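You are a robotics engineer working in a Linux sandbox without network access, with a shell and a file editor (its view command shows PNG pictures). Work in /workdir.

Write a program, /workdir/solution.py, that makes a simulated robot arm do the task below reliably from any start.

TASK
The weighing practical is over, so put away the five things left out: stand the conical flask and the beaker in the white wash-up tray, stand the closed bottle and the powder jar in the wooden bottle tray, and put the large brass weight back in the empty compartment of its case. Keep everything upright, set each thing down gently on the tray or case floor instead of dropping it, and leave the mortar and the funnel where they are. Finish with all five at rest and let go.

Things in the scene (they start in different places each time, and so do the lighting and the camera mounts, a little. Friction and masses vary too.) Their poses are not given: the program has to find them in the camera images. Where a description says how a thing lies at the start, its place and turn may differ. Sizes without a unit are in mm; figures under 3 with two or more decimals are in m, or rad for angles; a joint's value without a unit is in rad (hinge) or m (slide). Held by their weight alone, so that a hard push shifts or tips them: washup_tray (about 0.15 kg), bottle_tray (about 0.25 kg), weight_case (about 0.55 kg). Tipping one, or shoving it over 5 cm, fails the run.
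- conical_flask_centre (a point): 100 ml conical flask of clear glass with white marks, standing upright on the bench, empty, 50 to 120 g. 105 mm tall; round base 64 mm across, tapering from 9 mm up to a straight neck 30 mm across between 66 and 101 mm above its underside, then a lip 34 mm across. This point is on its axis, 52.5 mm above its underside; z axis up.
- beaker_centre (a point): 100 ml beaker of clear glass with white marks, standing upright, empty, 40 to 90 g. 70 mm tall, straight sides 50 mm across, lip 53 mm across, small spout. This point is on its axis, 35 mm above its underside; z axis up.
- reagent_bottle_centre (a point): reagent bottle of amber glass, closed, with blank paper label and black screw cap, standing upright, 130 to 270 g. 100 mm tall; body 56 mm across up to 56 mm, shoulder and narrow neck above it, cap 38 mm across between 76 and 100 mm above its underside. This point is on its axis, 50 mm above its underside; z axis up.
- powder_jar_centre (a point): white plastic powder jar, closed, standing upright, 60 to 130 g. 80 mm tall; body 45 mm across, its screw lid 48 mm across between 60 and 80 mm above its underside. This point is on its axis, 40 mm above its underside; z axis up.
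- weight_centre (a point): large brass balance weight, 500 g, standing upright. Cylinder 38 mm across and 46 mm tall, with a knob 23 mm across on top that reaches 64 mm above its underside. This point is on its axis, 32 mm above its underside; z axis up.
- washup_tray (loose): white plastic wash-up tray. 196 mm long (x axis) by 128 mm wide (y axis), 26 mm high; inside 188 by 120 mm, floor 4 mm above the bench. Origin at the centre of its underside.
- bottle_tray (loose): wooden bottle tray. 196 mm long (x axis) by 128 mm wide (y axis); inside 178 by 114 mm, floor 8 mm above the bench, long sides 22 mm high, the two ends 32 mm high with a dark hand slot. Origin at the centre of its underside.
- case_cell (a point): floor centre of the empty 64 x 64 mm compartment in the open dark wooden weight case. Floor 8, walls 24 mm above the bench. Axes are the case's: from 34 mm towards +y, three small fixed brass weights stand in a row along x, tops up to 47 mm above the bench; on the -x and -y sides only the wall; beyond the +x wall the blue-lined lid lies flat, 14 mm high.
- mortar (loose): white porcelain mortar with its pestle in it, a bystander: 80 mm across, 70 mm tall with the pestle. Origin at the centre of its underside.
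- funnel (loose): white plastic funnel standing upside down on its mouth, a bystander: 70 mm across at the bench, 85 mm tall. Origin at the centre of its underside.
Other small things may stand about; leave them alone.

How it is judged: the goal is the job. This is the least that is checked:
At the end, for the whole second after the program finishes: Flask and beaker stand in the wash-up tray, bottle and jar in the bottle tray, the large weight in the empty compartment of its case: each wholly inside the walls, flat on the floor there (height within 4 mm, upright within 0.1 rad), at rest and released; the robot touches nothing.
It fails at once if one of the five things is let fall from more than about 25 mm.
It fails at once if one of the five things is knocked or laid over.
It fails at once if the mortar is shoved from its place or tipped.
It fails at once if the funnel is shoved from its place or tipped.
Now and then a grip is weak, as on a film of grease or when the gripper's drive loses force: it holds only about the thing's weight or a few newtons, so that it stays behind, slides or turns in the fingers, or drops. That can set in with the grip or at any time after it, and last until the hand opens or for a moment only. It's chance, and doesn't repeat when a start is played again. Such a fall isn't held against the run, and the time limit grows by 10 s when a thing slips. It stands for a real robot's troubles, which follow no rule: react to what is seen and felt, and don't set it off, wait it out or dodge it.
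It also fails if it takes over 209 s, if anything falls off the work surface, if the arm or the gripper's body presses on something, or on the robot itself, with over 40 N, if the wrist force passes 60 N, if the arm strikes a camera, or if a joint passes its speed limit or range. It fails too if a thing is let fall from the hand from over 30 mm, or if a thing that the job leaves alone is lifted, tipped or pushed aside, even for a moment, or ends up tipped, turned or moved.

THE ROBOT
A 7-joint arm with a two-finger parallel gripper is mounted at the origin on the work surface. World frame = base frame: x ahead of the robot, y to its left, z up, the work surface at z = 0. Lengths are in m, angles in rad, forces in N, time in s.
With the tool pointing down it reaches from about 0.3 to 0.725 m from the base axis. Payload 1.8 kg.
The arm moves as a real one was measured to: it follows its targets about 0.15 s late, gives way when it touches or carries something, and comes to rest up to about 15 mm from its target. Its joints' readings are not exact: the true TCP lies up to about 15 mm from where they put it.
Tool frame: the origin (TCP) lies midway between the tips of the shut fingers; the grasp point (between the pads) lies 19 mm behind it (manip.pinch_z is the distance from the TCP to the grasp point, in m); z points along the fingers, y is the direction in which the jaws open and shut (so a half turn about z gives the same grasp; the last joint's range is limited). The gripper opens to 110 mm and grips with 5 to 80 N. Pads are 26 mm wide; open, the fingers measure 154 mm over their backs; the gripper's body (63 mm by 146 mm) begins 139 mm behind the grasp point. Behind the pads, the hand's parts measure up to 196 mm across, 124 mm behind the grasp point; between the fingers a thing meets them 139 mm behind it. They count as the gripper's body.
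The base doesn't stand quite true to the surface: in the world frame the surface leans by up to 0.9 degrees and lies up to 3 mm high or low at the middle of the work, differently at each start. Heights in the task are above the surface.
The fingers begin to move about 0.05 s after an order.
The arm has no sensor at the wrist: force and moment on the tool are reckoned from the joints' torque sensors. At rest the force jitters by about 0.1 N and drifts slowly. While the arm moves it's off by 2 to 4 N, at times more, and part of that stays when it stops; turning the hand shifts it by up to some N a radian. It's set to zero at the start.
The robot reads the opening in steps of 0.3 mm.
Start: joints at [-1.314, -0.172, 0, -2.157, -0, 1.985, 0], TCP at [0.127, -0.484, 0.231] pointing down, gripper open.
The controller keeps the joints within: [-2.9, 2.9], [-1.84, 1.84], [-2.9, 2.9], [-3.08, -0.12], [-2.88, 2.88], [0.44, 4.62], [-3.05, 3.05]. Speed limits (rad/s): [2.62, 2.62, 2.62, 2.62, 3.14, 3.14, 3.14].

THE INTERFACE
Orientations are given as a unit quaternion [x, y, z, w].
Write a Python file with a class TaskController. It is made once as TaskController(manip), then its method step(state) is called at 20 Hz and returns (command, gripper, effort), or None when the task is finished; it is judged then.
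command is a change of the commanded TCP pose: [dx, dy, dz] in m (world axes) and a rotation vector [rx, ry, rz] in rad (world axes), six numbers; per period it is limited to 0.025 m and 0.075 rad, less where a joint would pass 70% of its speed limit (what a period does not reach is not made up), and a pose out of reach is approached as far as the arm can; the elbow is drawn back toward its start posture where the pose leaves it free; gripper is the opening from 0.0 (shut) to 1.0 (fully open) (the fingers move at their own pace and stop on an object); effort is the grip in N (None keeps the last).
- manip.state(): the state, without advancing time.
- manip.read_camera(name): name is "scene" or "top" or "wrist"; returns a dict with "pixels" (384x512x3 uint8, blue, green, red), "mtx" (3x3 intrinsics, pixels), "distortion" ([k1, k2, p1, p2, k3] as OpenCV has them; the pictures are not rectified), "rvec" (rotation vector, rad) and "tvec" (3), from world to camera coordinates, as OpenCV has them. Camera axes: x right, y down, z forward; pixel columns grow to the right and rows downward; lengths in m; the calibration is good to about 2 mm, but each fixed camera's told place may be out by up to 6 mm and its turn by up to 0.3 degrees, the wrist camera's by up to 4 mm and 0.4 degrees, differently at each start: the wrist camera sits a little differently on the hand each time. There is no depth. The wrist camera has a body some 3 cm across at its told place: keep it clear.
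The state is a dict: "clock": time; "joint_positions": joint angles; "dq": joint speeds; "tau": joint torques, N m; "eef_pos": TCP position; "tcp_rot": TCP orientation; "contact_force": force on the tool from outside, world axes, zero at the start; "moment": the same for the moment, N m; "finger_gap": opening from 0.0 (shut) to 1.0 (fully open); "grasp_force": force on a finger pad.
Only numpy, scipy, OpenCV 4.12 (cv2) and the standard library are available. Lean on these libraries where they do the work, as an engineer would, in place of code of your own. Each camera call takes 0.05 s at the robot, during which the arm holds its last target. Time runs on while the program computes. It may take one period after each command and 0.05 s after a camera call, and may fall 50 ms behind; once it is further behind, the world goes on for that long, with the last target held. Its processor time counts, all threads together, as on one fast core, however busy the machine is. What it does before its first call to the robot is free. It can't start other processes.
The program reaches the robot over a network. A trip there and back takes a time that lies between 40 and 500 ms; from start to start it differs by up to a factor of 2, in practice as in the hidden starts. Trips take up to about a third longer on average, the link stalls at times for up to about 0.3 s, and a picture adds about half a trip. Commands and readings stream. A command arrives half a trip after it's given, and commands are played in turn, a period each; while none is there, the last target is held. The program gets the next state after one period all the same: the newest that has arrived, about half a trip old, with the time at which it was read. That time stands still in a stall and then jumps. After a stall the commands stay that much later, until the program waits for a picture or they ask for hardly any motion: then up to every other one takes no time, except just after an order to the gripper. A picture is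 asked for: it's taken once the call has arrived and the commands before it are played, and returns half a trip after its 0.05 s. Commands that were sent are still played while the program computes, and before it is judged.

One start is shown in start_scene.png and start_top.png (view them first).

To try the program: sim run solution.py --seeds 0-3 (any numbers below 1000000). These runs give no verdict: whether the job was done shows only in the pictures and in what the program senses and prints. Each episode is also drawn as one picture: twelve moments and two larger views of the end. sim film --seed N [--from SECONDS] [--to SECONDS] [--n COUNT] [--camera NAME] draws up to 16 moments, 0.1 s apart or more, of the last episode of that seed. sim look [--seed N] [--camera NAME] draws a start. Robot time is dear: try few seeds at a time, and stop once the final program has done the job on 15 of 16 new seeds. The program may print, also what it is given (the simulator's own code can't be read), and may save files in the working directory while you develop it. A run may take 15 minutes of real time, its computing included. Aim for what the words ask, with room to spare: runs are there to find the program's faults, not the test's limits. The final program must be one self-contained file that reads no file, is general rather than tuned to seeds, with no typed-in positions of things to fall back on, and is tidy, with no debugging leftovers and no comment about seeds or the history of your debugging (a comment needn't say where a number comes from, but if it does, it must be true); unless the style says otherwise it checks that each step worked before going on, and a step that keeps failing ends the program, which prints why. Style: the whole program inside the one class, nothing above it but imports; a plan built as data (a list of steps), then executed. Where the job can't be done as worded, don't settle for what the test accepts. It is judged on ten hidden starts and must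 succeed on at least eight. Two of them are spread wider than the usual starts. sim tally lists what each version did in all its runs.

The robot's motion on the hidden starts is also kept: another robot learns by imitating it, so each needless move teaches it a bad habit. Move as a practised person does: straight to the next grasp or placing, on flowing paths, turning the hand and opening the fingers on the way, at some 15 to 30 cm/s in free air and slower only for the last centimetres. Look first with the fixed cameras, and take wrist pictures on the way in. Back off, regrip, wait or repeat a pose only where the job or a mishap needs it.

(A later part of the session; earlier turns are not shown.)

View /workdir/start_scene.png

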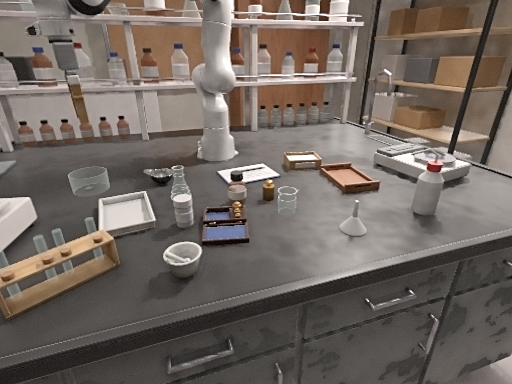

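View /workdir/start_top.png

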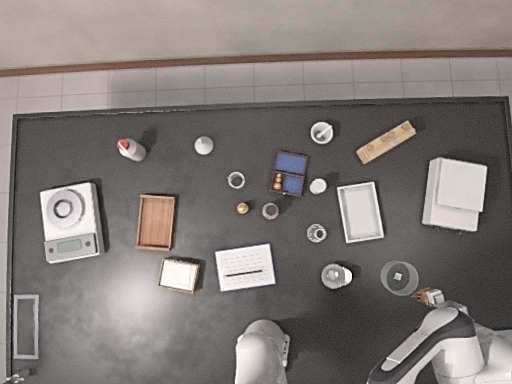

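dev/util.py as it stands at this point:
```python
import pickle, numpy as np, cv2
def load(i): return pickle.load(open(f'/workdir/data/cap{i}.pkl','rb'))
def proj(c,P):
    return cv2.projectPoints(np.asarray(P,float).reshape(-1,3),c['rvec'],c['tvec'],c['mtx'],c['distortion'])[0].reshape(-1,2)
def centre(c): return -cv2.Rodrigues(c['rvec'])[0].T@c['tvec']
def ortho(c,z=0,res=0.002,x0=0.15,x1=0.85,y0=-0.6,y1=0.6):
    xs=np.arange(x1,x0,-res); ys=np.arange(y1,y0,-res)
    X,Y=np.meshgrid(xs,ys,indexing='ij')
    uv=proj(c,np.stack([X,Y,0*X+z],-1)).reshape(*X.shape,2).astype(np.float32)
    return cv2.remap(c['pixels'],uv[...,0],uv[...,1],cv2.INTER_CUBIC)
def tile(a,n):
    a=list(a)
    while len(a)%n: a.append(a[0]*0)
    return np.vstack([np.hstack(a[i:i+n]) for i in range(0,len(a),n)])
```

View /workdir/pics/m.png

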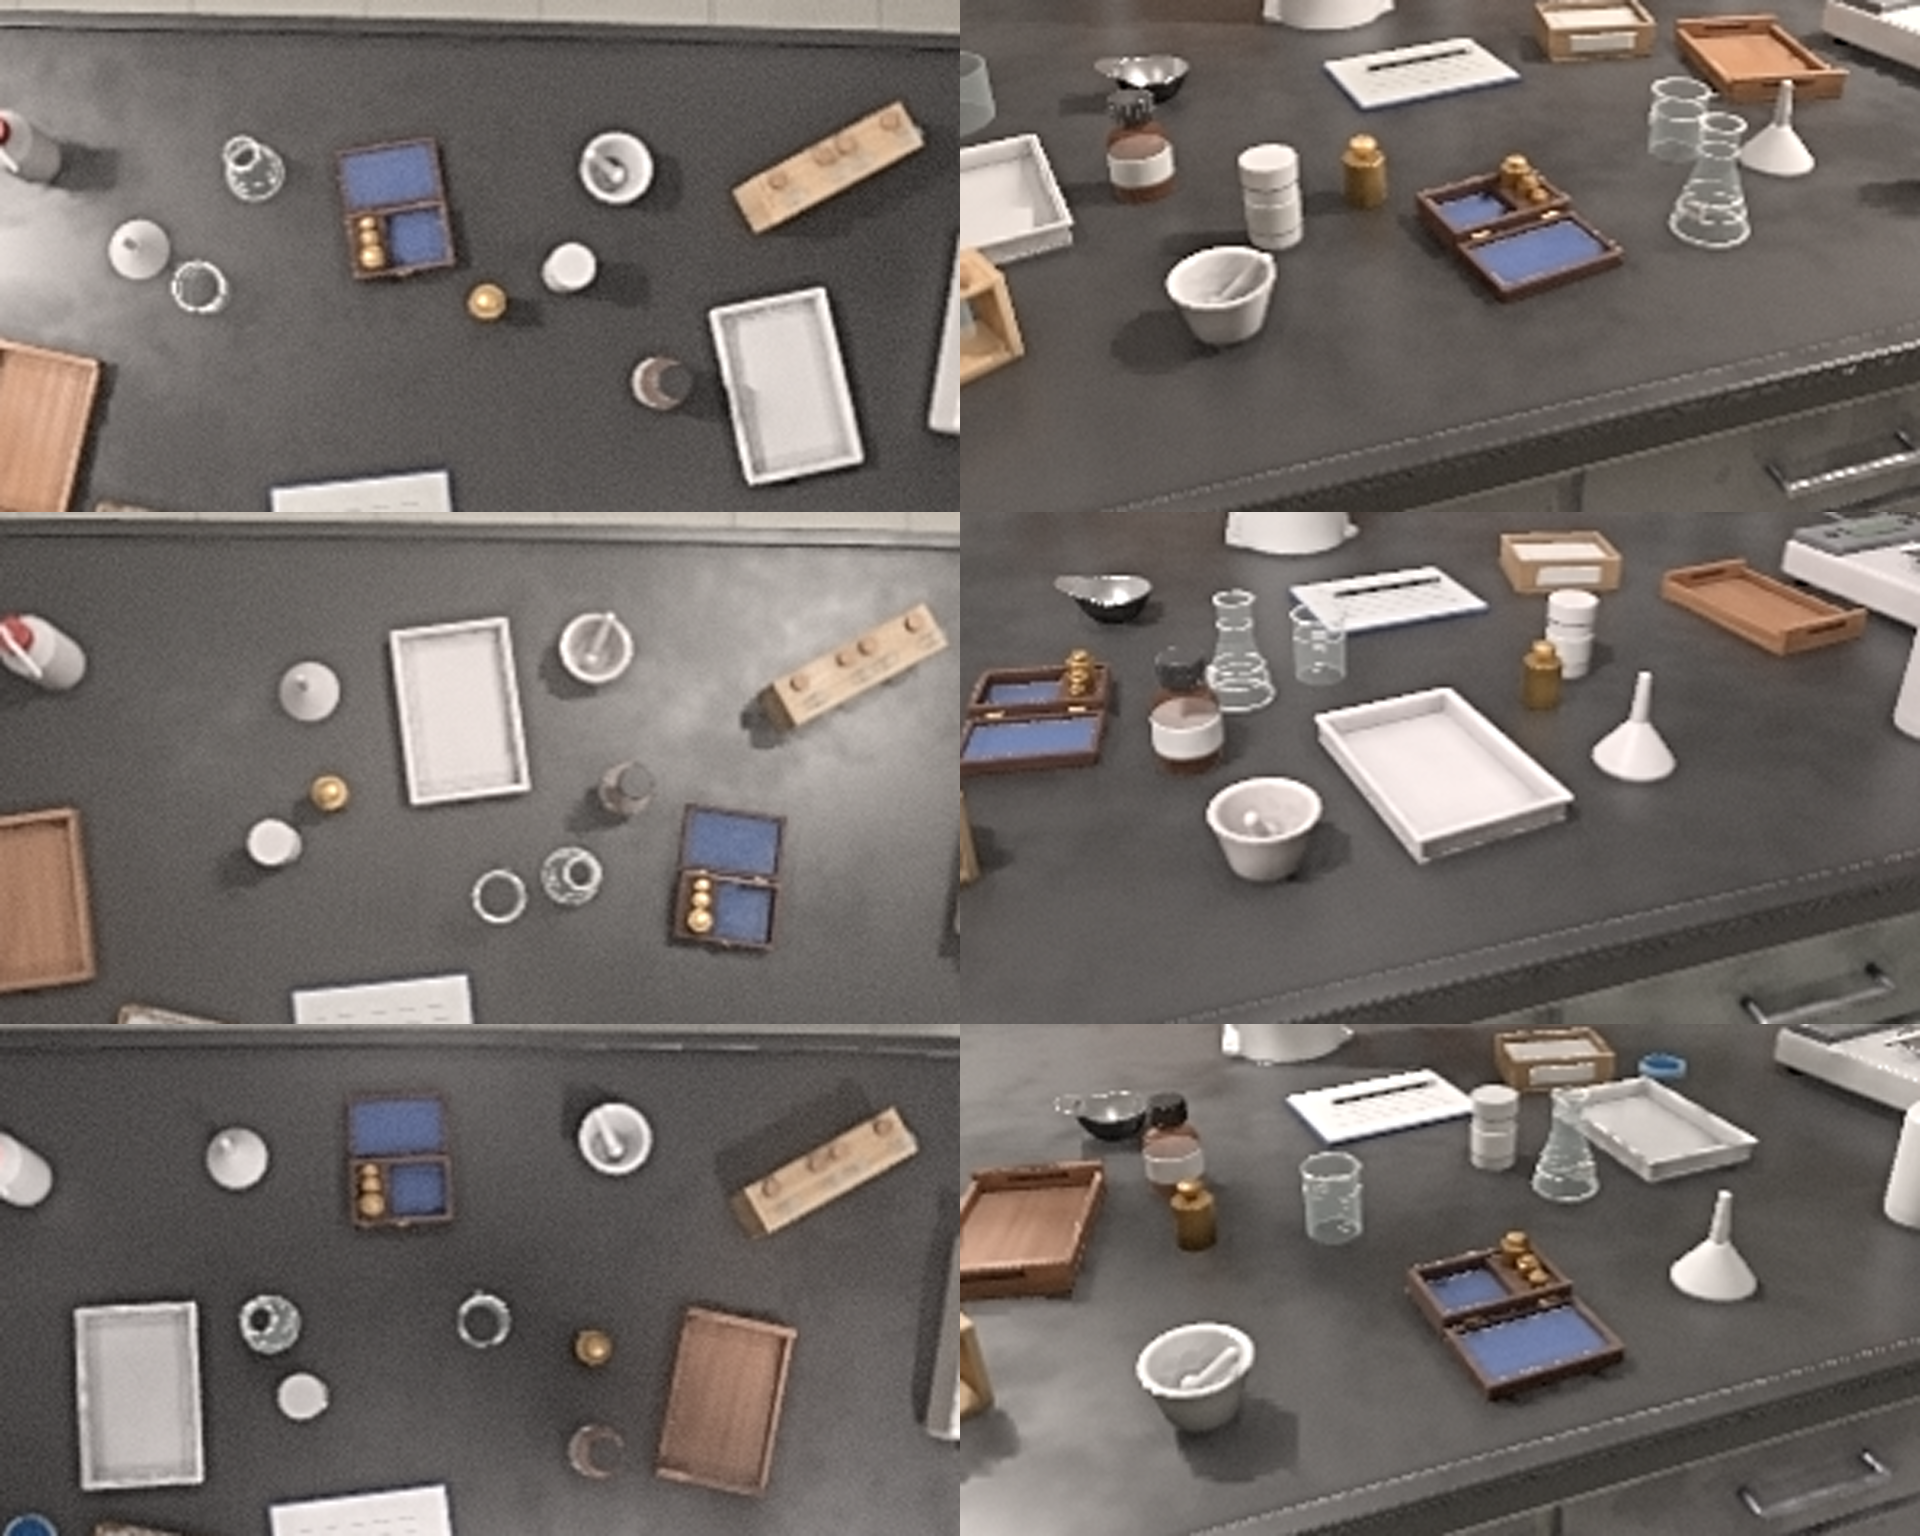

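```bash
cd /workdir; cat > dev/tour.py <<'E'
import numpy as np, pickle
from scipy.spatial.transform import Rotation as R
class TaskController:
    def __init__(s, manip):
        s.m=manip; s.g=s.run(); s.log=[]; s.pics=[]; s.grip=1.; s.eff=20
    def step(s, st):
        s.st=st
        c=next(s.g,None)
        if c is None:
            pickle.dump((s.log,s.pics),open('/workdir/data/tour.pkl','wb')); return None
        s.log.append((st,s.p.copy(),s.yaw,s.grip)); return c,s.grip,s.eff
    def go(s,p,yaw=None,v=0.2):
        p=np.array(p,float);p0=s.p.copy();y0=s.yaw;yaw=y0 if yaw is None else yaw
        n=int(max(np.linalg.norm(p-p0)/v*1.3,abs(yaw-y0)/0.7,0.4)/0.05)
        for i in range(1,n+1):
            u=i/n;u=u*u*(3-2*u);q=p0+u*(p-p0);y=y0+u*(yaw-y0)
            c=np.r_[q-s.p,0,0,y-s.yaw];s.p=q;s.yaw=y;yield c
    def wait(s,t):
        for i in range(int(t/0.05)): yield np.zeros(6)
    def pic(s,n='wrist'): s.pics.append((s.m.read_camera(n),s.m.state(),len(s.log)))
    def run(s):
        s.p=s.st['eef_pos'].copy();M=R.from_quat(s.st['tcp_rot']).as_matrix();s.yaw=np.arctan2(M[1,0],M[0,0])
        for p,y in [((0.38,-0.256,0.16),-0.5),((0.608,-0.224,0.14),0),((0.67,-0.13,0.14),-1.5),((0.704,0.128,0.14),0),((0.516,0.386,0.16),0),((0.40,0.242,0.14),0),((0.55,-0.006,0.15),0)]:
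            yield from s.go(p,y); s.pic(); yield from s.wait(1.); s.pic()
        s.pic('scene')
        s.grip=0.6; yield from s.wait(0.7); s.pic()
        s.grip=0.0; yield from s.wait(1.2); s.pic()
        yield from s.go((0.5,0.1,0.15),1.5); s.pic('scene')
        yield from s.go((0.5,0.1,0.03));yield from s.wait(0.5)
        while s.st['contact_force'][2]<15 and s.p[2]>-0.03:
            s.p[2]-=0.001; yield np.r_[0,0,-0.001,0,0,0]
        yield from s.wait(0.7);s.pic();s.pic('scene')
        yield from s.go((0.5,0.1,0.1)); s.grip=1.;yield from s.wait(1);s.pic('scene')
E
sim run dev/tour.py --seeds 0; cd dev; python3 -c "
from util import *
log,pics=pickle.load(open('../data/tour.pkl','rb'))
cv2.imwrite('../pics/m.png',tile([pics[i][0]['pixels'] for i in [0,1,3,5,7,9,11,13,15,16,18,20]],4))
from scipy.spatial.transform import Rotation as R
np.set_printoptions(precision=1,suppress=True,linewidth=200)
for i,(st,p,y,g) in enumerate(log):
  if i%3==0: print(i,round(st['clock'],2),p*1e3,(st['eef_pos']-p)*1e3,np.degrees((R.from_quat(st['tcp_rot'])*R.from_euler('xz',[np.pi,y]).inv()).as_rotvec()),st['contact_force'],round(st['finger_gap']*110,1),round(st['grasp_force'],1))
"
```

View /workdir/pics/m.png

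```text
seed 0: ran (41.26 s)
  peaks (forces smoothed over 0.04 s; joint_speed as a share of its limit): {'wrist_N': 22.92, 'joint_speed': 0.37}
seed 0 drawn, picture: /workdir/pics/film_31_0.png
1 run
0 0.0 [ 127.1 -482.3  230.2] [-0.4 -0.3  0.1] [ 0.1  0.  -0.1] [0. 0. 0.] 109.9 0.0
3 0.03 [ 132.4 -477.5  228.7] [-5.7 -5.1  1.6] [ 0.1  0.  -1. ] [ 0.1 -0.1  0. ] 109.9 0.0
6 0.17 [ 143.2 -467.8  225.7] [-16.5 -14.7   4.6] [ 0.1  0.  -3. ] [ 0.1 -0.1  0. ] 109.9 0.0
9 0.32 [ 158.7 -454.   221.4] [-31.8 -28.5   8.8] [ 0.1  0.  -5.9] [-0.7 -0.7  0.2] 109.9 0.0
12 0.48 [ 177.9 -436.8  216.1] [-46.1 -42.2  11.9] [ 0.3  0.2 -8.7] [-1.5 -0.4 -1.5] 109.9 0.0
15 0.64 [ 200.  -417.   209.9] [-56.8 -53.3  13.3] [  0.8   0.6 -11.2] [-1.  -0.9  0.4] 109.9 0.0
18 0.76 [ 224.1 -395.5  203.3] [-69.9 -64.3  16.6] [  1.1   0.9 -14. ] [-2.1 -0.8 -1.2] 109.9 0.0
21 0.94 [ 249.1 -373.1  196.3] [-73.1 -64.2  18.2] [  1.3   1.6 -14.6] [-1.8 -1.2  0.1] 109.9 0.0
24 1.07 [ 274.4 -350.5  189.3] [-80.5 -69.9  20.5] [  1.2   1.9 -16. ] [-2.4 -0.8  0.1] 109.9 0.0
27 1.24 [ 298.9 -328.6  182.5] [-77.2 -66.5  19.4] [  1.1   1.9 -15.4] [-3.7 -0.2 -0.1] 109.9 0.0
30 1.37 [ 321.7 -308.1  176.2] [-79.3 -68.1  19.8] [  0.9   2.  -15.8] [-4.   0.8 -1. ] 109.9 0.0
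33 1.54 [ 342.  -290.   170.5] [-70.3 -59.7  17.2] [  0.7   1.9 -14.2] [-4.9 -0.8 -0.6] 109.9 0.0
36 1.68 [ 358.8 -274.9  165.9] [-65.2 -54.8  15.8] [  0.5   1.9 -13.1] [-5.5 -0.2 -0.2] 109.9 0.0
39 1.84 [ 371.3 -263.8  162.4] [-55.4 -44.9  13.9] [  0.2   1.7 -11. ] [-6.1 -0.4 -0.8] 109.9 0.0
42 1.99 [ 378.5 -257.3  160.4] [-43.7 -32.5  12.4] [-0.2  1.5 -8.5] [-5.2 -0.3 -1.3] 109.9 0.0
45 2.13 [ 380. -256.  160.] [-30.2 -19.3   9.6] [-0.5  1.3 -5.7] [-5.9  0.2 -1.8] 109.9 0.0
48 2.69 [ 380. -256.  160.] [-7.4  1.1  0.4] [-0.4  1.  -0.9] [-6.2 -1.6 -0.8] 109.9 0.0
51 2.86 [ 380. -256.  160.] [-7.5  0.8  0.6] [-0.4  1.  -0.8] [-6.4 -1.6 -0.9] 109.9 0.0
54 3.02 [ 380. -256.  160.] [-7.5  0.7  0.6] [-0.4  1.  -0.8] [-6.1 -1.5 -1.1] 109.9 0.0
57 3.17 [ 380. -256.  160.] [-7.4  0.8  0.8] [-0.4  0.9 -0.8] [-5.5 -1.6 -1.5] 109.9 0.0
60 3.32 [ 380. -256.  160.] [-7.   1.2  1. ] [-0.3  0.8 -0.8] [-6.1 -1.6 -0.7] 109.9 0.0
63 3.48 [ 380. -256.  160.] [-6.5  1.7  1.3] [-0.1  0.7 -0.8] [-7.  -1.3 -0.3] 109.9 0.0
66 4.07 [ 382.9 -255.6  159.7] [-8.2  3.1  1.6] [ 0.3  0.4 -1.1] [-7.7 -0.8 -0.6] 109.9 0.0
69 4.22 [ 396.9 -253.6  158.5] [-22.1   1.2   2.8] [ 0.3  0.4 -2.8] [-7.3 -0.9 -0.7] 109.9 0.0
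72 4.34 [ 420.  -250.4  156.5] [-45.2  -2.    4.9] [ 0.3  0.4 -5.7] [-7.4 -1.  -0.9] 109.9 0.0
75 4.53 [ 449.5 -246.2  153.9] [-70.9  -4.8   7.5] [ 0.2  0.2 -9. ] [-8.1 -2.2  0.6] 109.9 0.0
78 4.66 [ 482.6 -241.6  151. ] [-91.2  -6.1  10.8] [  0.2  -0.1 -11.9] [-8.7 -1.3 -1. ] 109.9 0.0
81 4.79 [ 516.7 -236.8  148. ] [-105.9   -7.2   13. ] [  0.2  -0.4 -14.1] [-8.7 -0.8 -1.1] 109.9 0.0
84 4.97 [ 548.9 -232.3  145.2] [-107.9   -7.6   12.8] [  0.3  -0.6 -14.5] [-9.5 -2.4 -0.7] 109.9 0.0
87 5.12 [ 576.6 -228.4  142.8] [-103.    -6.7   12.6] [  0.2  -0.8 -14.1] [-8.8 -2.5 -0.7] 109.9 0.0
90 5.28 [ 596.9 -225.6  141. ] [-86.4  -5.2  10.7] [  0.1  -1.3 -12.4] [-9.  -2.3 -1.1] 109.9 0.0
93 5.41 [ 607.3 -224.1  140.1] [-64.9  -3.8   8.4] [  0.   -1.9 -10.1] [-8.5 -3.3 -0.1] 109.9 0.0
96 6.0 [ 608. -224.  140.] [ 3.3  3.5 -0.7] [ 0.4 -1.6 -1.3] [-8.6 -3.9 -1.1] 109.9 0.0
99 6.14 [ 608. -224.  140.] [ 2.7  2.5 -0.1] [ 0.4 -1.5 -1.2] [-9.1 -3.4 -1.6] 109.9 0.0
102 6.3 [ 608. -224.  140.] [2.5 2.6 0.1] [ 0.4 -1.4 -1.1] [-8.7 -3.3 -1.9] 109.9 0.0
105 6.46 [ 608. -224.  140.] [ 2.3  2.3 -0.1] [ 0.4 -1.4 -1.1] [-8.7 -3.2 -1.3] 109.9 0.0
108 6.6 [ 608. -224.  140.] [ 2.1  1.5 -0.3] [ 0.2 -1.3 -1. ] [-8.8 -3.4 -1. ] 109.9 0.0
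111 6.75 [ 608. -224.  140.] [ 1.9  0.8 -0.4] [ 0.  -1.2 -1. ] [-9.  -2.5 -1. ] 109.9 0.0
114 6.86 [ 608. -224.  140.] [ 1.9  0.3 -0.5] [-0.1 -1.2 -1. ] [-9.6 -2.3 -1.5] 109.9 0.0
117 7.46 [ 608.9 -222.6  140. ] [ 0.5 -3.4 -0.7] [-0.6 -1.   0.4] [-9.  -3.2 -1.4] 109.9 0.0
120 7.62 [ 611.4 -218.8  140. ] [-2.  -7.3 -0.7] [-0.7 -1.   4. ] [-8.6 -2.9 -1.6] 109.9 0.0
123 7.78 [ 615.3 -212.9  140. ] [ -5.9 -13.4  -0.7] [-0.7 -1.   9.3] [-8.4 -2.6 -1.6] 109.9 0.0
126 7.89 [ 620.3 -205.4  140. ] [-10.7 -20.8  -0.6] [-0.9 -0.9 16.2] [-8.2 -3.  -1.4] 109.9 0.0
129 8.05 [ 626.1 -196.6  140. ] [-14.9 -26.9  -0.1] [-1.1 -0.8 22.1] [-8.1 -3.2 -0.8] 109.9 0.0
132 8.22 [ 632.4 -187.   140. ] [-17.5 -29.2   0.6] [-1.2 -0.8 26.2] [-9.6 -3.5 -0.3] 109.9 0.0
135 8.35 [ 639. -177.  140.] [-20.3 -32.8   0.8] [-1.2 -0.8 30.1] [-8.5 -4.1 -0.8] 109.9 0.0
138 8.53 [ 645.6 -167.   140. ] [-20.4 -32.6   0.5] [-1.2 -0.8 30.6] [-7.9 -2.8 -1.3] 109.9 0.0
141 8.68 [ 651.9 -157.4  140. ] [-20.4 -32.2   0.4] [-1.2 -0.9 31. ] [-6.4 -1.7 -0.7] 109.9 0.0
144 8.82 [ 657.7 -148.6  140. ] [-20.1 -31.4   0.4] [-1.1 -0.9 30.6] [-6.7  0.4 -0.9] 109.9 0.0
147 8.97 [ 662.7 -141.1  140. ] [-18.6 -28.9   0.4] [-1.1 -0.9 28.4] [-5.  -1.6 -0.7] 109.9 0.0
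150 9.12 [ 666.6 -135.2  140. ] [-16.3 -25.1   0.3] [-1.  -0.9 24.9] [-3.6 -0.4 -0.3] 109.9 0.0
153 9.27 [ 669.1 -131.4  140. ] [-13.1 -20.2   0.2] [-1.  -0.9 20.2] [-2.7  0.8  1. ] 109.9 0.0
156 9.41 [ 670. -130.  140.] [ -9.3 -14.4   0.2] [-0.9 -0.9 14.5] [-2.6 -0.4 -1.2] 109.9 0.0
159 9.98 [ 670. -130.  140.] [-1.2 -4.  -0. ] [-0.8 -0.8  1.3] [ 0.3 -2.   0.6] 109.9 0.0
162 10.15 [ 670. -130.  140.] [-1.4 -4.4  0.1] [-0.8 -0.8  1. ] [ 0.4 -0.6  0.6] 109.9 0.0
165 10.3 [ 670. -130.  140.] [-1.4 -4.4  0.1] [-0.8 -0.8  1. ] [ 0.5 -1.   0.4] 109.9 0.0
168 10.46 [ 670. -130.  140.] [-1.4 -4.4  0.1] [-0.8 -0.8  0.9] [ 0.4 -0.8  0.4] 109.9 0.0
171 10.57 [ 670. -130.  140.] [-1.4 -4.4  0.1] [-0.8 -0.8  0.9] [ 0.3 -0.8  0.4] 109.9 0.0
174 10.73 [ 670. -130.  140.] [-1.4 -4.3  0.1] [-0.8 -0.8  0.9] [ 0.4 -0.8  0.4] 109.9 0.0
177 10.91 [ 670.1 -129.6  140. ] [-1.4 -4.8  0.1] [-0.8 -0.8  0.7] [ 0.5 -0.7  0.6] 109.9 0.0
180 11.47 [ 670.9 -123.4  140. ] [ -2.2 -11.    0.2] [-0.8 -0.9 -1.3] [ 0.2 -0.8  0.1] 109.9 0.0
183 11.62 [ 672.5 -110.9  140. ] [ -3.9 -23.5   0.2] [-0.7 -0.9 -5.5] [ 0.1 -0.7  0.3] 109.9 0.0
186 11.78 [674.9 -93.1 140. ] [ -6.1 -40.5   0.2] [ -0.7  -0.9 -11.4] [ 0.8 -1.2 -0.3] 109.9 0.0
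189 11.93 [677.8 -71.1 140. ] [ -7.5 -54.6   0.1] [ -0.4  -1.  -17.7] [ 1.7 -0.6 -0.5] 109.9 0.0
192 12.08 [681.  -46.2 140. ] [ -7.9 -62.8   0. ] [  0.1  -1.  -22.6] [-0.1 -0.2  0.6] 109.9 0.0
195 12.23 [684.6 -19.4 140. ] [ -8.5 -69.4   0. ] [  0.6  -0.9 -26.6] [-0.9 -0.1  0.4] 109.9 0.0
198 12.38 [688.2   8.2 140. ] [ -9.7 -76.3   0.2] [  0.9  -0.8 -29.4] [-2.7 -2.  -0.4] 109.9 0.0
201 12.51 [691.8  35.4 140. ] [-11.4 -82.    0.4] [  1.   -0.8 -32. ] [-1.6  0.2 -0.5] 109.9 0.0
204 12.68 [695.2  61.1 140. ] [-11.8 -76.5   0.7] [  1.1  -0.8 -31. ] [-4.2 -0.2 -0.6] 109.9 0.0
207 12.83 [698.2  84.2 140. ] [-11.7 -70.6   0.8] [  1.1  -0.9 -29.1] [-4.4 -1.6  0.2] 109.9 0.0
210 12.97 [700.8 103.5 140. ] [-11.3 -64.6   0.8] [  1.1  -0.9 -27. ] [-4.6 -1.7 -0.6] 109.9 0.0
213 13.12 [702.7 117.9 140. ] [-10.1 -53.4   0.8] [  1.1  -1.  -23.1] [-7.5 -2.1 -0.1] 109.9 0.0
216 13.28 [703.8 126.3 140. ] [ -8.4 -39.    0.8] [  1.  -1. -18.] [-7.8 -3.9 -0.9] 109.9 0.0
219 13.42 [704. 128. 140.] [ -6.2 -22.8   0.7] [  1.   -1.  -12.1] [-9.5 -1.4 -0.6] 109.9 0.0
222 14.03 [704. 128. 140.] [-0.9  2.4  0.4] [ 0.9 -0.9 -1.2] [-9.9 -3.2 -0.3] 109.9 0.0
225 14.16 [704. 128. 140.] [-1.   2.4  0.5] [ 0.9 -0.9 -1.1] [-10.   -3.1  -0.2] 109.9 0.0
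228 14.32 [704. 128. 140.] [-0.9  1.9  0.5] [ 0.9 -0.9 -1. ] [-10.1  -3.2  -0.3] 109.9 0.0
231 14.47 [704. 128. 140.] [-0.6  0.4  0.3] [ 0.7 -0.9 -1. ] [-9.4 -4.2 -0.2] 109.9 0.0
234 14.62 [704. 128. 140.] [-0.3 -0.8  0.1] [ 0.4 -0.9 -0.9] [-9.7 -4.4 -0.8] 109.9 0.0
237 14.75 [704. 128. 140.] [-0.  -1.5 -0. ] [ 0.2 -1.  -0.9] [-9.7 -3.9 -1.3] 109.9 0.0
240 15.32 [702.7 129.8 140.1] [ 2.4 -6.5 -0.5] [-0.6 -1.1 -0.7] [-9.9 -4.3 -0.2] 109.9 0.0
243 15.47 [696.3 138.6 140.8] [  8.8 -15.3  -1.1] [-0.6 -1.1 -0.7] [-10.1  -4.4  -0.5] 109.9 0.0
246 15.62 [685.3 153.6 142. ] [ 19.8 -30.4  -2.2] [-0.6 -1.1 -0.7] [-9.7 -4.5 -0.5] 109.9 0.0
249 15.79 [670.7 173.7 143.5] [ 33.9 -47.7  -3.9] [-0.5 -1.1 -0.6] [-9.3 -4.4 -1.5] 109.9 0.0
252 15.93 [653.2 197.7 145.4] [ 48.8 -60.5  -6.1] [-0.2 -1.   0.1] [-8.6 -3.4 -1.1] 109.9 0.0
255 16.05 [633.8 224.3 147.5] [ 62.5 -72.6  -9.5] [-0.1 -0.7  0.8] [-9.2 -5.  -0.6] 109.9 0.0
258 16.23 [613.4 252.3 149.6] [ 67.3 -77.8 -10.9] [-0.2 -0.1  1.2] [-8.9 -4.6  0.9] 109.9 0.0
261 16.38 [592.9 280.5 151.8] [ 68.8 -83.2  -9.7] [-0.4  0.4  1.3] [-8.2 -4.7 -1.9] 109.9 0.0
264 16.49 [573.1 307.7 153.9] [ 72.3 -91.5  -9.4] [-0.6  0.8  1.3] [-8.5 -4.4 -1.8] 109.9 0.0
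267 16.68 [554.9 332.6 155.9] [ 61.3 -81.7  -8. ] [-1.   1.1  1.4] [-9.5 -4.8 -0.6] 109.9 0.0
270 16.83 [539.2 354.2 157.5] [ 55.7 -75.5  -7.7] [-1.   1.1  1.4] [-8.8 -4.2  0.4] 109.9 0.0
273 16.99 [526.9 371.  158.8] [ 46.3 -64.1  -6.9] [-1.1  1.   1.4] [-7.9 -5.1 -0.3] 109.9 0.0
276 17.14 [518.9 382.1 159.7] [ 35.6 -50.7  -5.7] [-1.1  0.9  1.3] [-9.3 -3.8 -0.7] 109.9 0.0
279 17.28 [516. 386. 160.] [ 23.3 -34.9  -4.4] [-1.1  0.8  1.3] [-8.4 -4.3 -0.9] 109.9 0.0
282 17.88 [516. 386. 160.] [ 0.6 -4.3 -2.3] [-1.2  0.6  0.9] [-10.   -3.4  -1.7] 109.9 0.0
285 18.01 [516. 386. 160.] [ 1.1 -4.9 -2.4] [-1.2  0.6  0.9] [-9.3 -3.7 -0.7] 109.9 0.0
288 18.18 [516. 386. 160.] [ 1.1 -4.9 -2.4] [-1.2  0.6  0.9] [-9.2 -3.5 -0.8] 109.9 0.0
291 18.33 [516. 386. 160.] [ 1.3 -5.3 -2.4] [-1.2  0.6  0.8] [-8.9 -4.5 -0.9] 109.9 0.0
294 18.48 [516. 386. 160.] [ 1.3 -5.4 -2.6] [-1.2  0.6  0.8] [-8.9 -4.5 -0.4] 109.9 0.0
297 18.63 [516. 386. 160.] [ 1.2 -5.3 -2.7] [-1.2  0.6  0.7] [-9.  -4.5 -0.5] 109.9 0.0
300 18.78 [515.4 385.3 159.9] [ 1.8 -4.6 -2.5] [-1.3  0.6  0.6] [-9.1 -4.2 -0.5] 109.9 0.0
303 19.37 [507.4 375.3 158.5] [ 9.8  5.2 -1.1] [-1.3  0.5  0.4] [-8.9 -4.7 -0.9] 109.9 0.0
306 19.52 [492.2 356.4 155.9] [25.1 24.1  1.6] [-1.3  0.5  0.4] [-8.6 -4.6 -0.8] 109.9 0.0
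309 19.67 [472.4 331.8 152.5] [44.2 47.7  4.6] [-1.4  0.6  0.3] [-8.6 -3.   0.3] 109.9 0.0
312 19.82 [450.8 305.  148.8] [59.8 66.2  5.8] [-1.6  0.9 -0. ] [-8.6 -3.7 -0.5] 109.9 0.0
315 19.98 [430.1 279.3 145.2] [65.7 72.1  6.1] [-2.1  1.2 -0.5] [-7.7 -3.3  0.6] 109.9 0.0
318 20.13 [413.  258.1 142.2] [65.  71.2  7.4] [-2.4  1.3 -0.6] [-8.8 -2.9 -0.2] 109.9 0.0
321 20.28 [402.3 244.8 140.4] [55.2 59.4  6.2] [-2.5  1.5 -0.6] [-9.6 -4.2 -0.3] 109.9 0.0
324 20.43 [400. 242. 140.] [35.6 34.9  2.6] [-2.6  1.7 -0.6] [-7.5 -4.3 -1.4] 109.9 0.0
327 21.01 [400. 242. 140.] [-1.5 -6.8 -0.8] [-1.8  0.6 -0.5] [-9.5 -3.7 -0.5] 109.9 0.0
330 21.16 [400. 242. 140.] [-1.1 -6.5 -0.7] [-1.7  0.5 -0.5] [-9.5 -4.1 -0.4] 109.9 0.0
333 21.3 [400. 242. 140.] [-1.  -6.4 -0.7] [-1.7  0.5 -0.5] [-9.6 -3.8 -0.2] 109.9 0.0
336 21.44 [400. 242. 140.] [-1.  -6.4 -0.7] [-1.7  0.5 -0.5] [-9.6 -3.6 -0. ] 109.9 0.0
339 21.61 [400. 242. 140.] [-1.  -6.4 -0.7] [-1.7  0.5 -0.5] [-9.6 -3.6 -0.3] 109.9 0.0
342 21.76 [400. 242. 140.] [-1.  -6.4 -0.7] [-1.7  0.5 -0.5] [-9.5 -3.5 -0.2] 109.9 0.0
345 22.48 [401.3 239.9 140.1] [-2.3 -4.3 -0.8] [-1.7  0.5 -0.5] [-9.5 -3.5 -0.1] 109.9 0.0
348 22.67 [407.5 229.6 140.5] [-8.5  5.9 -1.2] [-1.7  0.5 -0.5] [-9.6 -3.5 -0.1] 109.9 0.0
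351 22.82 [418.  212.2 141.2] [-19.   23.3  -1.9] [-1.7  0.5 -0.5] [-9.5 -3.2 -0.2] 109.9 0.0
354 22.93 [431.9 189.3 142.1] [-32.4  45.4  -2.9] [-1.7  0.5 -0.5] [-10.   -2.7  -0.5] 109.9 0.0
357 23.07 [448.2 162.4 143.2] [-45.3  66.6  -3.9] [-1.6  0.6 -0.6] [-9.7 -3.8 -0.3] 109.9 0.0
360 23.27 [465.9 133.  144.4] [-50.3  73.5  -5. ] [-1.2  0.7 -0.9] [-10.4  -2.8  -1.8] 109.9 0.0
363 23.4 [484.1 103.  145.6] [-57.3  82.8  -5.7] [-0.8  0.7 -1.1] [-8.9 -3.2 -1.2] 109.9 0.0
366 23.55 [501.8  73.6 146.8] [-60.6  86.1  -3.7] [-0.3  0.5 -1.3] [-8.7 -3.6 -0.4] 109.9 0.0
369 23.71 [518.1  46.7 147.9] [-59.5  83.3  -0.8] [ 0.2  0.1 -1.4] [-9.5 -4.6 -1.3] 109.9 0.0
372 23.87 [532.   23.8 148.8] [-54.3  75.   -0.1] [ 0.3 -0.2 -1.4] [-10.5  -4.   -0.2] 109.9 0.0
375 23.97 [542.5   6.4 149.5] [-52.3  72.7  -0.5] [ 0.2 -0.4 -1.4] [-11.1  -3.8  -2.4] 109.9 0.0
378 24.06 [548.7  -3.9 149.9] [-47.1  65.4  -0.7] [ 0.1 -0.6 -1.3] [-9.2 -4.8 -2.1] 109.9 0.0
381 24.29 [550.  -6. 150.] [-22.9  29.1   0. ] [-0.5 -1.2 -1.1] [-9.9 -4.8 -0.6] 109.9 0.0
384 25.07 [550.  -6. 150.] [ 1.7 -6.1 -0.4] [-1.  -1.3 -0.6] [-9.2 -4.2 -1.3] 109.9 0.0
387 25.22 [550.  -6. 150.] [ 1.6 -5.4 -0.3] [-1.  -1.3 -0.5] [-9.2 -4.1 -1.6] 109.9 0.0
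390 25.38 [550.  -6. 150.] [ 1.6 -5.3 -0.2] [-1.  -1.3 -0.5] [-8.9 -4.3 -1.5] 109.9 0.0
393 25.5 [550.  -6. 150.] [ 1.6 -4.7 -0.2] [-1.  -1.3 -0.5] [-9.3 -4.1 -0.8] 109.9 0.0
396 25.68 [550.  -6. 150.] [ 1.6 -4.4 -0.3] [-1.  -1.3 -0.4] [-9.2 -4.5 -0.6] 109.9 0.0
399 25.83 [550.  -6. 150.] [ 1.6 -4.5 -0.3] [-1.  -1.3 -0.5] [-9.2 -4.5 -0.2] 109.9 0.0
402 26.8 [550.  -6. 150.] [ 1.6 -4.2 -0.3] [-0.9 -1.3 -0.5] [-9.4 -5.  -0.1] 109.9 0.0
405 26.92 [550.  -6. 150.] [ 1.7 -4.2 -0.3] [-0.9 -1.3 -0.5] [-9.4 -5.  -0.1] 109.9 0.0
408 26.92 [550.  -6. 150.] [ 1.7 -4.2 -0.3] [-0.9 -1.3 -0.5] [-9.4 -5.  -0.1] 109.9 0.0
411 27.27 [550.  -6. 150.] [ 1.7 -4.2 -0.3] [-0.9 -1.3 -0.5] [-9.4 -4.8 -0.1] 67.3 0.0
414 27.42 [550.  -6. 150.] [ 1.7 -4.2 -0.3] [-0.9 -1.3 -0.5] [-9.2 -4.8 -0. ] 65.9 0.0
417 28.17 [550.  -6. 150.] [ 1.7 -4.  -0.3] [-0.9 -1.3 -0.5] [-9.7 -4.6  0. ] 65.9 0.0
420 28.31 [550.  -6. 150.] [ 1.7 -4.  -0.4] [-0.9 -1.3 -0.5] [-9.8 -4.7 -0. ] 65.4 0.0
423 28.42 [550.  -6. 150.] [ 1.7 -4.  -0.3] [-0.9 -1.3 -0.5] [-9.7 -4.5  0.1] 33.8 0.0
426 28.42 [550.  -6. 150.] [ 1.7 -4.  -0.3] [-0.9 -1.3 -0.5] [-9.7 -4.5  0.1] 33.8 0.0
429 28.76 [550.  -6. 150.] [ 1.7 -3.9 -0.3] [-0.8 -1.3 -0.5] [-9.2 -4.4 -0. ] 0.6 0.0
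432 28.92 [550.  -6. 150.] [ 1.7 -3.9 -0.4] [-0.8 -1.3 -0.5] [-9.4 -4.4 -0.2] 0.6 0.0
435 29.06 [550.  -6. 150.] [ 1.7 -3.8 -0.4] [-0.8 -1.3 -0.4] [-9.5 -4.3 -0.2] 0.6 0.0
438 29.83 [549.7  -5.3 150. ] [ 2.  -4.3 -0.4] [-0.8 -1.3 -1. ] [-9.4 -4.5 -0.5] 0.6 0.0
441 30.02 [548.   -1.9 150. ] [ 3.7 -7.8 -0.4] [-0.8 -1.3 -3.8] [-9.4 -4.4 -0.4] 0.6 0.0
444 30.15 [545.2   4.1 150. ] [  6.5 -13.7  -0.4] [-0.7 -1.3 -8.6] [-9.4 -4.5 -0.3] 0.6 0.0
447 30.15 [541.5  12.  150. ] [ 10.2 -21.6  -0.4] [ -0.6  -1.4 -15. ] [-9.4 -4.5 -0.3] 0.6 0.0
450 30.45 [537.   21.5 150. ] [ 14.1 -27.3  -0.6] [ -0.5  -1.3 -20.7] [-8.2 -4.5 -0.9] 0.6 0.0
453 30.62 [532.1  32.  150. ] [ 18.8 -35.7  -0.7] [ -0.5  -1.3 -27.6] [-8.1 -5.5 -0.2] 0.6 0.0
456 30.77 [526.8  43.2 150. ] [ 23.1 -41.7  -0.9] [ -0.4  -1.2 -32.7] [-9.8 -6.1 -0.1] 0.6 0.0
459 30.91 [521.4  54.5 150. ] [ 26.8 -44.6  -2. ] [ -0.4  -1.  -36.3] [-10.   -6.7  -0.2] 0.6 0.0
462 31.07 [516.2  65.6 150. ] [ 28.7 -45.4  -4.2] [ -0.5  -0.7 -37.5] [-10.1  -7.6  -1.4] 0.6 0.0
465 31.22 [511.4  75.8 150. ] [ 28.7 -45.5  -4.4] [ -0.5  -0.6 -37.5] [-8.9 -9.1 -1.8] 0.6 0.0
468 31.34 [507.2  84.8 150. ] [ 28.2 -45.2  -3.8] [ -0.5  -0.5 -37.4] [-10.3  -9.9   0. ] 0.6 0.0
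471 31.5 [503.7  92.1 150. ] [ 25.1 -40.1  -3.3] [ -0.5  -0.4 -33.7] [ -9.8 -11.2  -0.5] 0.6 0.0
474 31.67 [501.3  97.3 150. ] [ 20.9 -33.1  -3.3] [ -0.6  -0.3 -28. ] [ -7.2 -11.4  -0.9] 0.6 0.0
477 31.8 [500.1  99.8 150. ] [ 17.4 -26.8  -3.3] [ -0.6  -0.2 -22.6] [ -8.1 -13.4   0.4] 0.6 0.0
480 32.52 [500.  100.  144.2] [ 4.8 -4.4  2.9] [-0.7  0.  -1.2] [ -6.1 -14.6  -1.4] 0.6 0.0
483 32.68 [500.  100.  118.9] [ 4.8 -4.4 28.1] [-0.7  0.  -0.9] [ -5.9 -15.4  -0.8] 0.6 0.0
486 32.82 [500. 100.  84.] [ 4.8 -4.4 63. ] [-0.7  0.1 -0.8] [ -6.2 -15.   -0.3] 0.6 0.0
489 32.98 [500. 100.  51.] [ 0.3 -5.3 91.8] [-0.8  0.5 -0.8] [ -5.6 -14.3   2.2] 0.6 0.0
492 33.13 [500.  100.   31.5] [-6.  -6.3 93.8] [-0.9  0.9 -0.8] [ -5.8 -13.    0.3] 0.6 0.0
495 33.28 [500. 100.  30.] [-9.3 -6.2 59.6] [-0.8  1.1 -0.7] [ -6.2 -13.   -0.4] 0.6 0.0
498 33.4 [500. 100.  30.] [-10.   -5.6  29.6] [-0.6  1.3 -0.7] [ -5.8 -14.2  -1.2] 0.6 0.0
501 33.58 [500. 100.  30.] [-8.  -4.2 -0.8] [-0.5  1.3 -0.7] [ -6.4 -14.5  -2.7] 0.6 0.0
504 33.73 [500. 100.  29.] [-5.7 -3.6 -2.8] [-0.4  1.  -0.7] [ -6.7 -13.6  -0.6] 0.6 0.0
507 33.88 [500. 100.  26.] [-3.6 -3.2  1.5] [-0.4  0.8 -0.7] [ -6.5 -14.4   0.4] 0.6 0.0
510 34.04 [500. 100.  23.] [-3.5 -3.2  4.6] [-0.4  0.8 -0.7] [ -6.6 -14.8   0.2] 0.6 0.0
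513 34.19 [500. 100.  20.] [-3.5 -3.2  7.6] [-0.4  0.8 -0.7] [ -6.7 -14.7   0.4] 0.6 0.0
516 34.33 [500. 100.  17.] [-3.6 -3.1 10.5] [-0.4  0.8 -0.7] [ -6.3 -14.8   0.3] 0.6 0.0
519 34.48 [500. 100.  14.] [-4.8 -3.2 12.5] [-0.4  0.9 -0.6] [ -6.1 -14.9   0.9] 0.6 0.0
522 34.59 [500. 100.  11.] [-5.4 -3.2 13.8] [-0.4  0.9 -0.6] [ -5.8 -14.2   0.9] 0.6 0.0
525 34.77 [500. 100.   8.] [-5.7 -3.1 12.9] [-0.3  0.9 -0.6] [ -6.  -14.1   0.8] 0.6 0.0
528 34.94 [500. 100.   5.] [-5.5 -2.9 12.3] [-0.3  0.9 -0.6] [ -5.  -14.3  -0.6] 0.6 0.0
531 35.09 [500. 100.   2.] [-5.5 -2.9 12.3] [-0.3  0.9 -0.6] [ -5.1 -14.1  -0.9] 0.6 0.0
534 35.2 [500. 100.  -1.] [-5.5 -2.9 13.2] [-0.3  0.9 -0.6] [ -6.4 -13.9  -0.9] 0.6 0.0
537 35.36 [500. 100.  -4.] [-5.5 -2.8 13.1] [-0.3  0.9 -0.6] [ -6.1 -14.5  -0.3] 0.6 0.0
540 35.54 [500. 100.  -7.] [-5.5 -2.7 12.4] [-0.3  0.9 -0.6] [ -6.5 -15.3  -0.2] 0.6 0.0
543 35.69 [500. 100. -10.] [-5.4 -2.7 14.5] [-0.3  0.9 -0.6] [ -8.2 -15.4   6.9] 0.6 3.3
546 35.84 [500. 100. -13.] [-5.5 -2.7 17.4] [-0.3  0.9 -0.6] [ -8.4 -15.5   7.3] 0.6 3.7
549 35.96 [500. 100. -16.] [-5.5 -2.7 20.3] [-0.3  0.9 -0.6] [ -8.8 -15.5   9.8] 0.6 4.8
552 36.14 [500. 100. -19.] [-5.5 -2.7 23.1] [-0.3  0.8 -0.6] [ -9.2 -15.5  13.9] 0.6 6.6
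555 36.29 [500. 100. -20.] [-5.5 -2.7 23.9] [-0.3  0.8 -0.6] [ -9.6 -15.4  16.5] 0.6 8.1
558 36.44 [500. 100. -20.] [-5.5 -2.7 23.7] [-0.3  0.8 -0.6] [-10.6 -15.6  19.5] 0.6 9.6
561 36.57 [500. 100. -20.] [-5.6 -2.7 23.6] [-0.3  0.8 -0.6] [-11.  -15.5  22.2] 0.6 10.8
564 36.73 [500. 100. -20.] [-5.5 -2.7 23.6] [-0.3  0.7 -0.6] [-11.4 -15.6  22.8] 0.6 11.2
567 36.89 [500.  100.  -18.5] [-5.5 -2.7 22. ] [-0.3  0.7 -0.6] [-11.3 -15.5  22.9] 0.6 11.2
570 37.82 [500. 100.   1.] [-5.6 -2.7  2.5] [-0.3  0.7 -0.6] [-11.2 -15.7  23. ] 0.6 11.2
573 37.99 [500. 100.  34.] [ -5.5  -2.7 -30.4] [-0.3  0.7 -0.6] [-11.2 -15.6  23. ] 0.6 11.2
576 38.12 [500.  100.   68.9] [ -5.4  -2.7 -65.2] [-0.3  0.7 -0.6] [-11.5 -16.   21.6] 0.6 10.7
579 38.28 [500.  100.   94.2] [ -3.3  -2.4 -88. ] [-0.2  0.4 -0.6] [ -5.6 -14.7  -2.3] 0.6 0.0
582 38.42 [500. 100. 100.] [  7.5  -0.8 -76.6] [-0.  -0.8 -0.6] [ -4.9 -14.8  -3.2] 0.6 0.0
585 38.59 [500. 100. 100.] [ 13.6  -0.5 -33. ] [-0.1 -1.4 -0.6] [ -6.3 -14.6  -1.4] 0.6 0.0
588 38.73 [500. 100. 100.] [ 9.9 -1.4 -4.7] [-0.2 -1.6 -0.6] [ -5.2 -13.9   0.7] 0.6 0.0
591 38.89 [500. 100. 100.] [ 6.1 -2.1  2.8] [-0.3 -1.3 -0.6] [ -4.5 -14.4  -1.3] 39.2 0.0
594 39.03 [500. 100. 100.] [ 4.1 -2.8  1.1] [-0.3 -1.1 -0.6] [ -5.7 -13.3  -0.7] 96.1 0.0
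597 39.18 [500. 100. 100.] [ 3.7 -2.9  0.9] [-0.3 -1.1 -0.6] [ -6.1 -12.3  -0.3] 109.3 0.0
600 39.33 [500. 100. 100.] [ 3.7 -2.8  0.9] [-0.3 -1.1 -0.6] [ -6.1 -12.2  -0.4] 109.9 0.0
```

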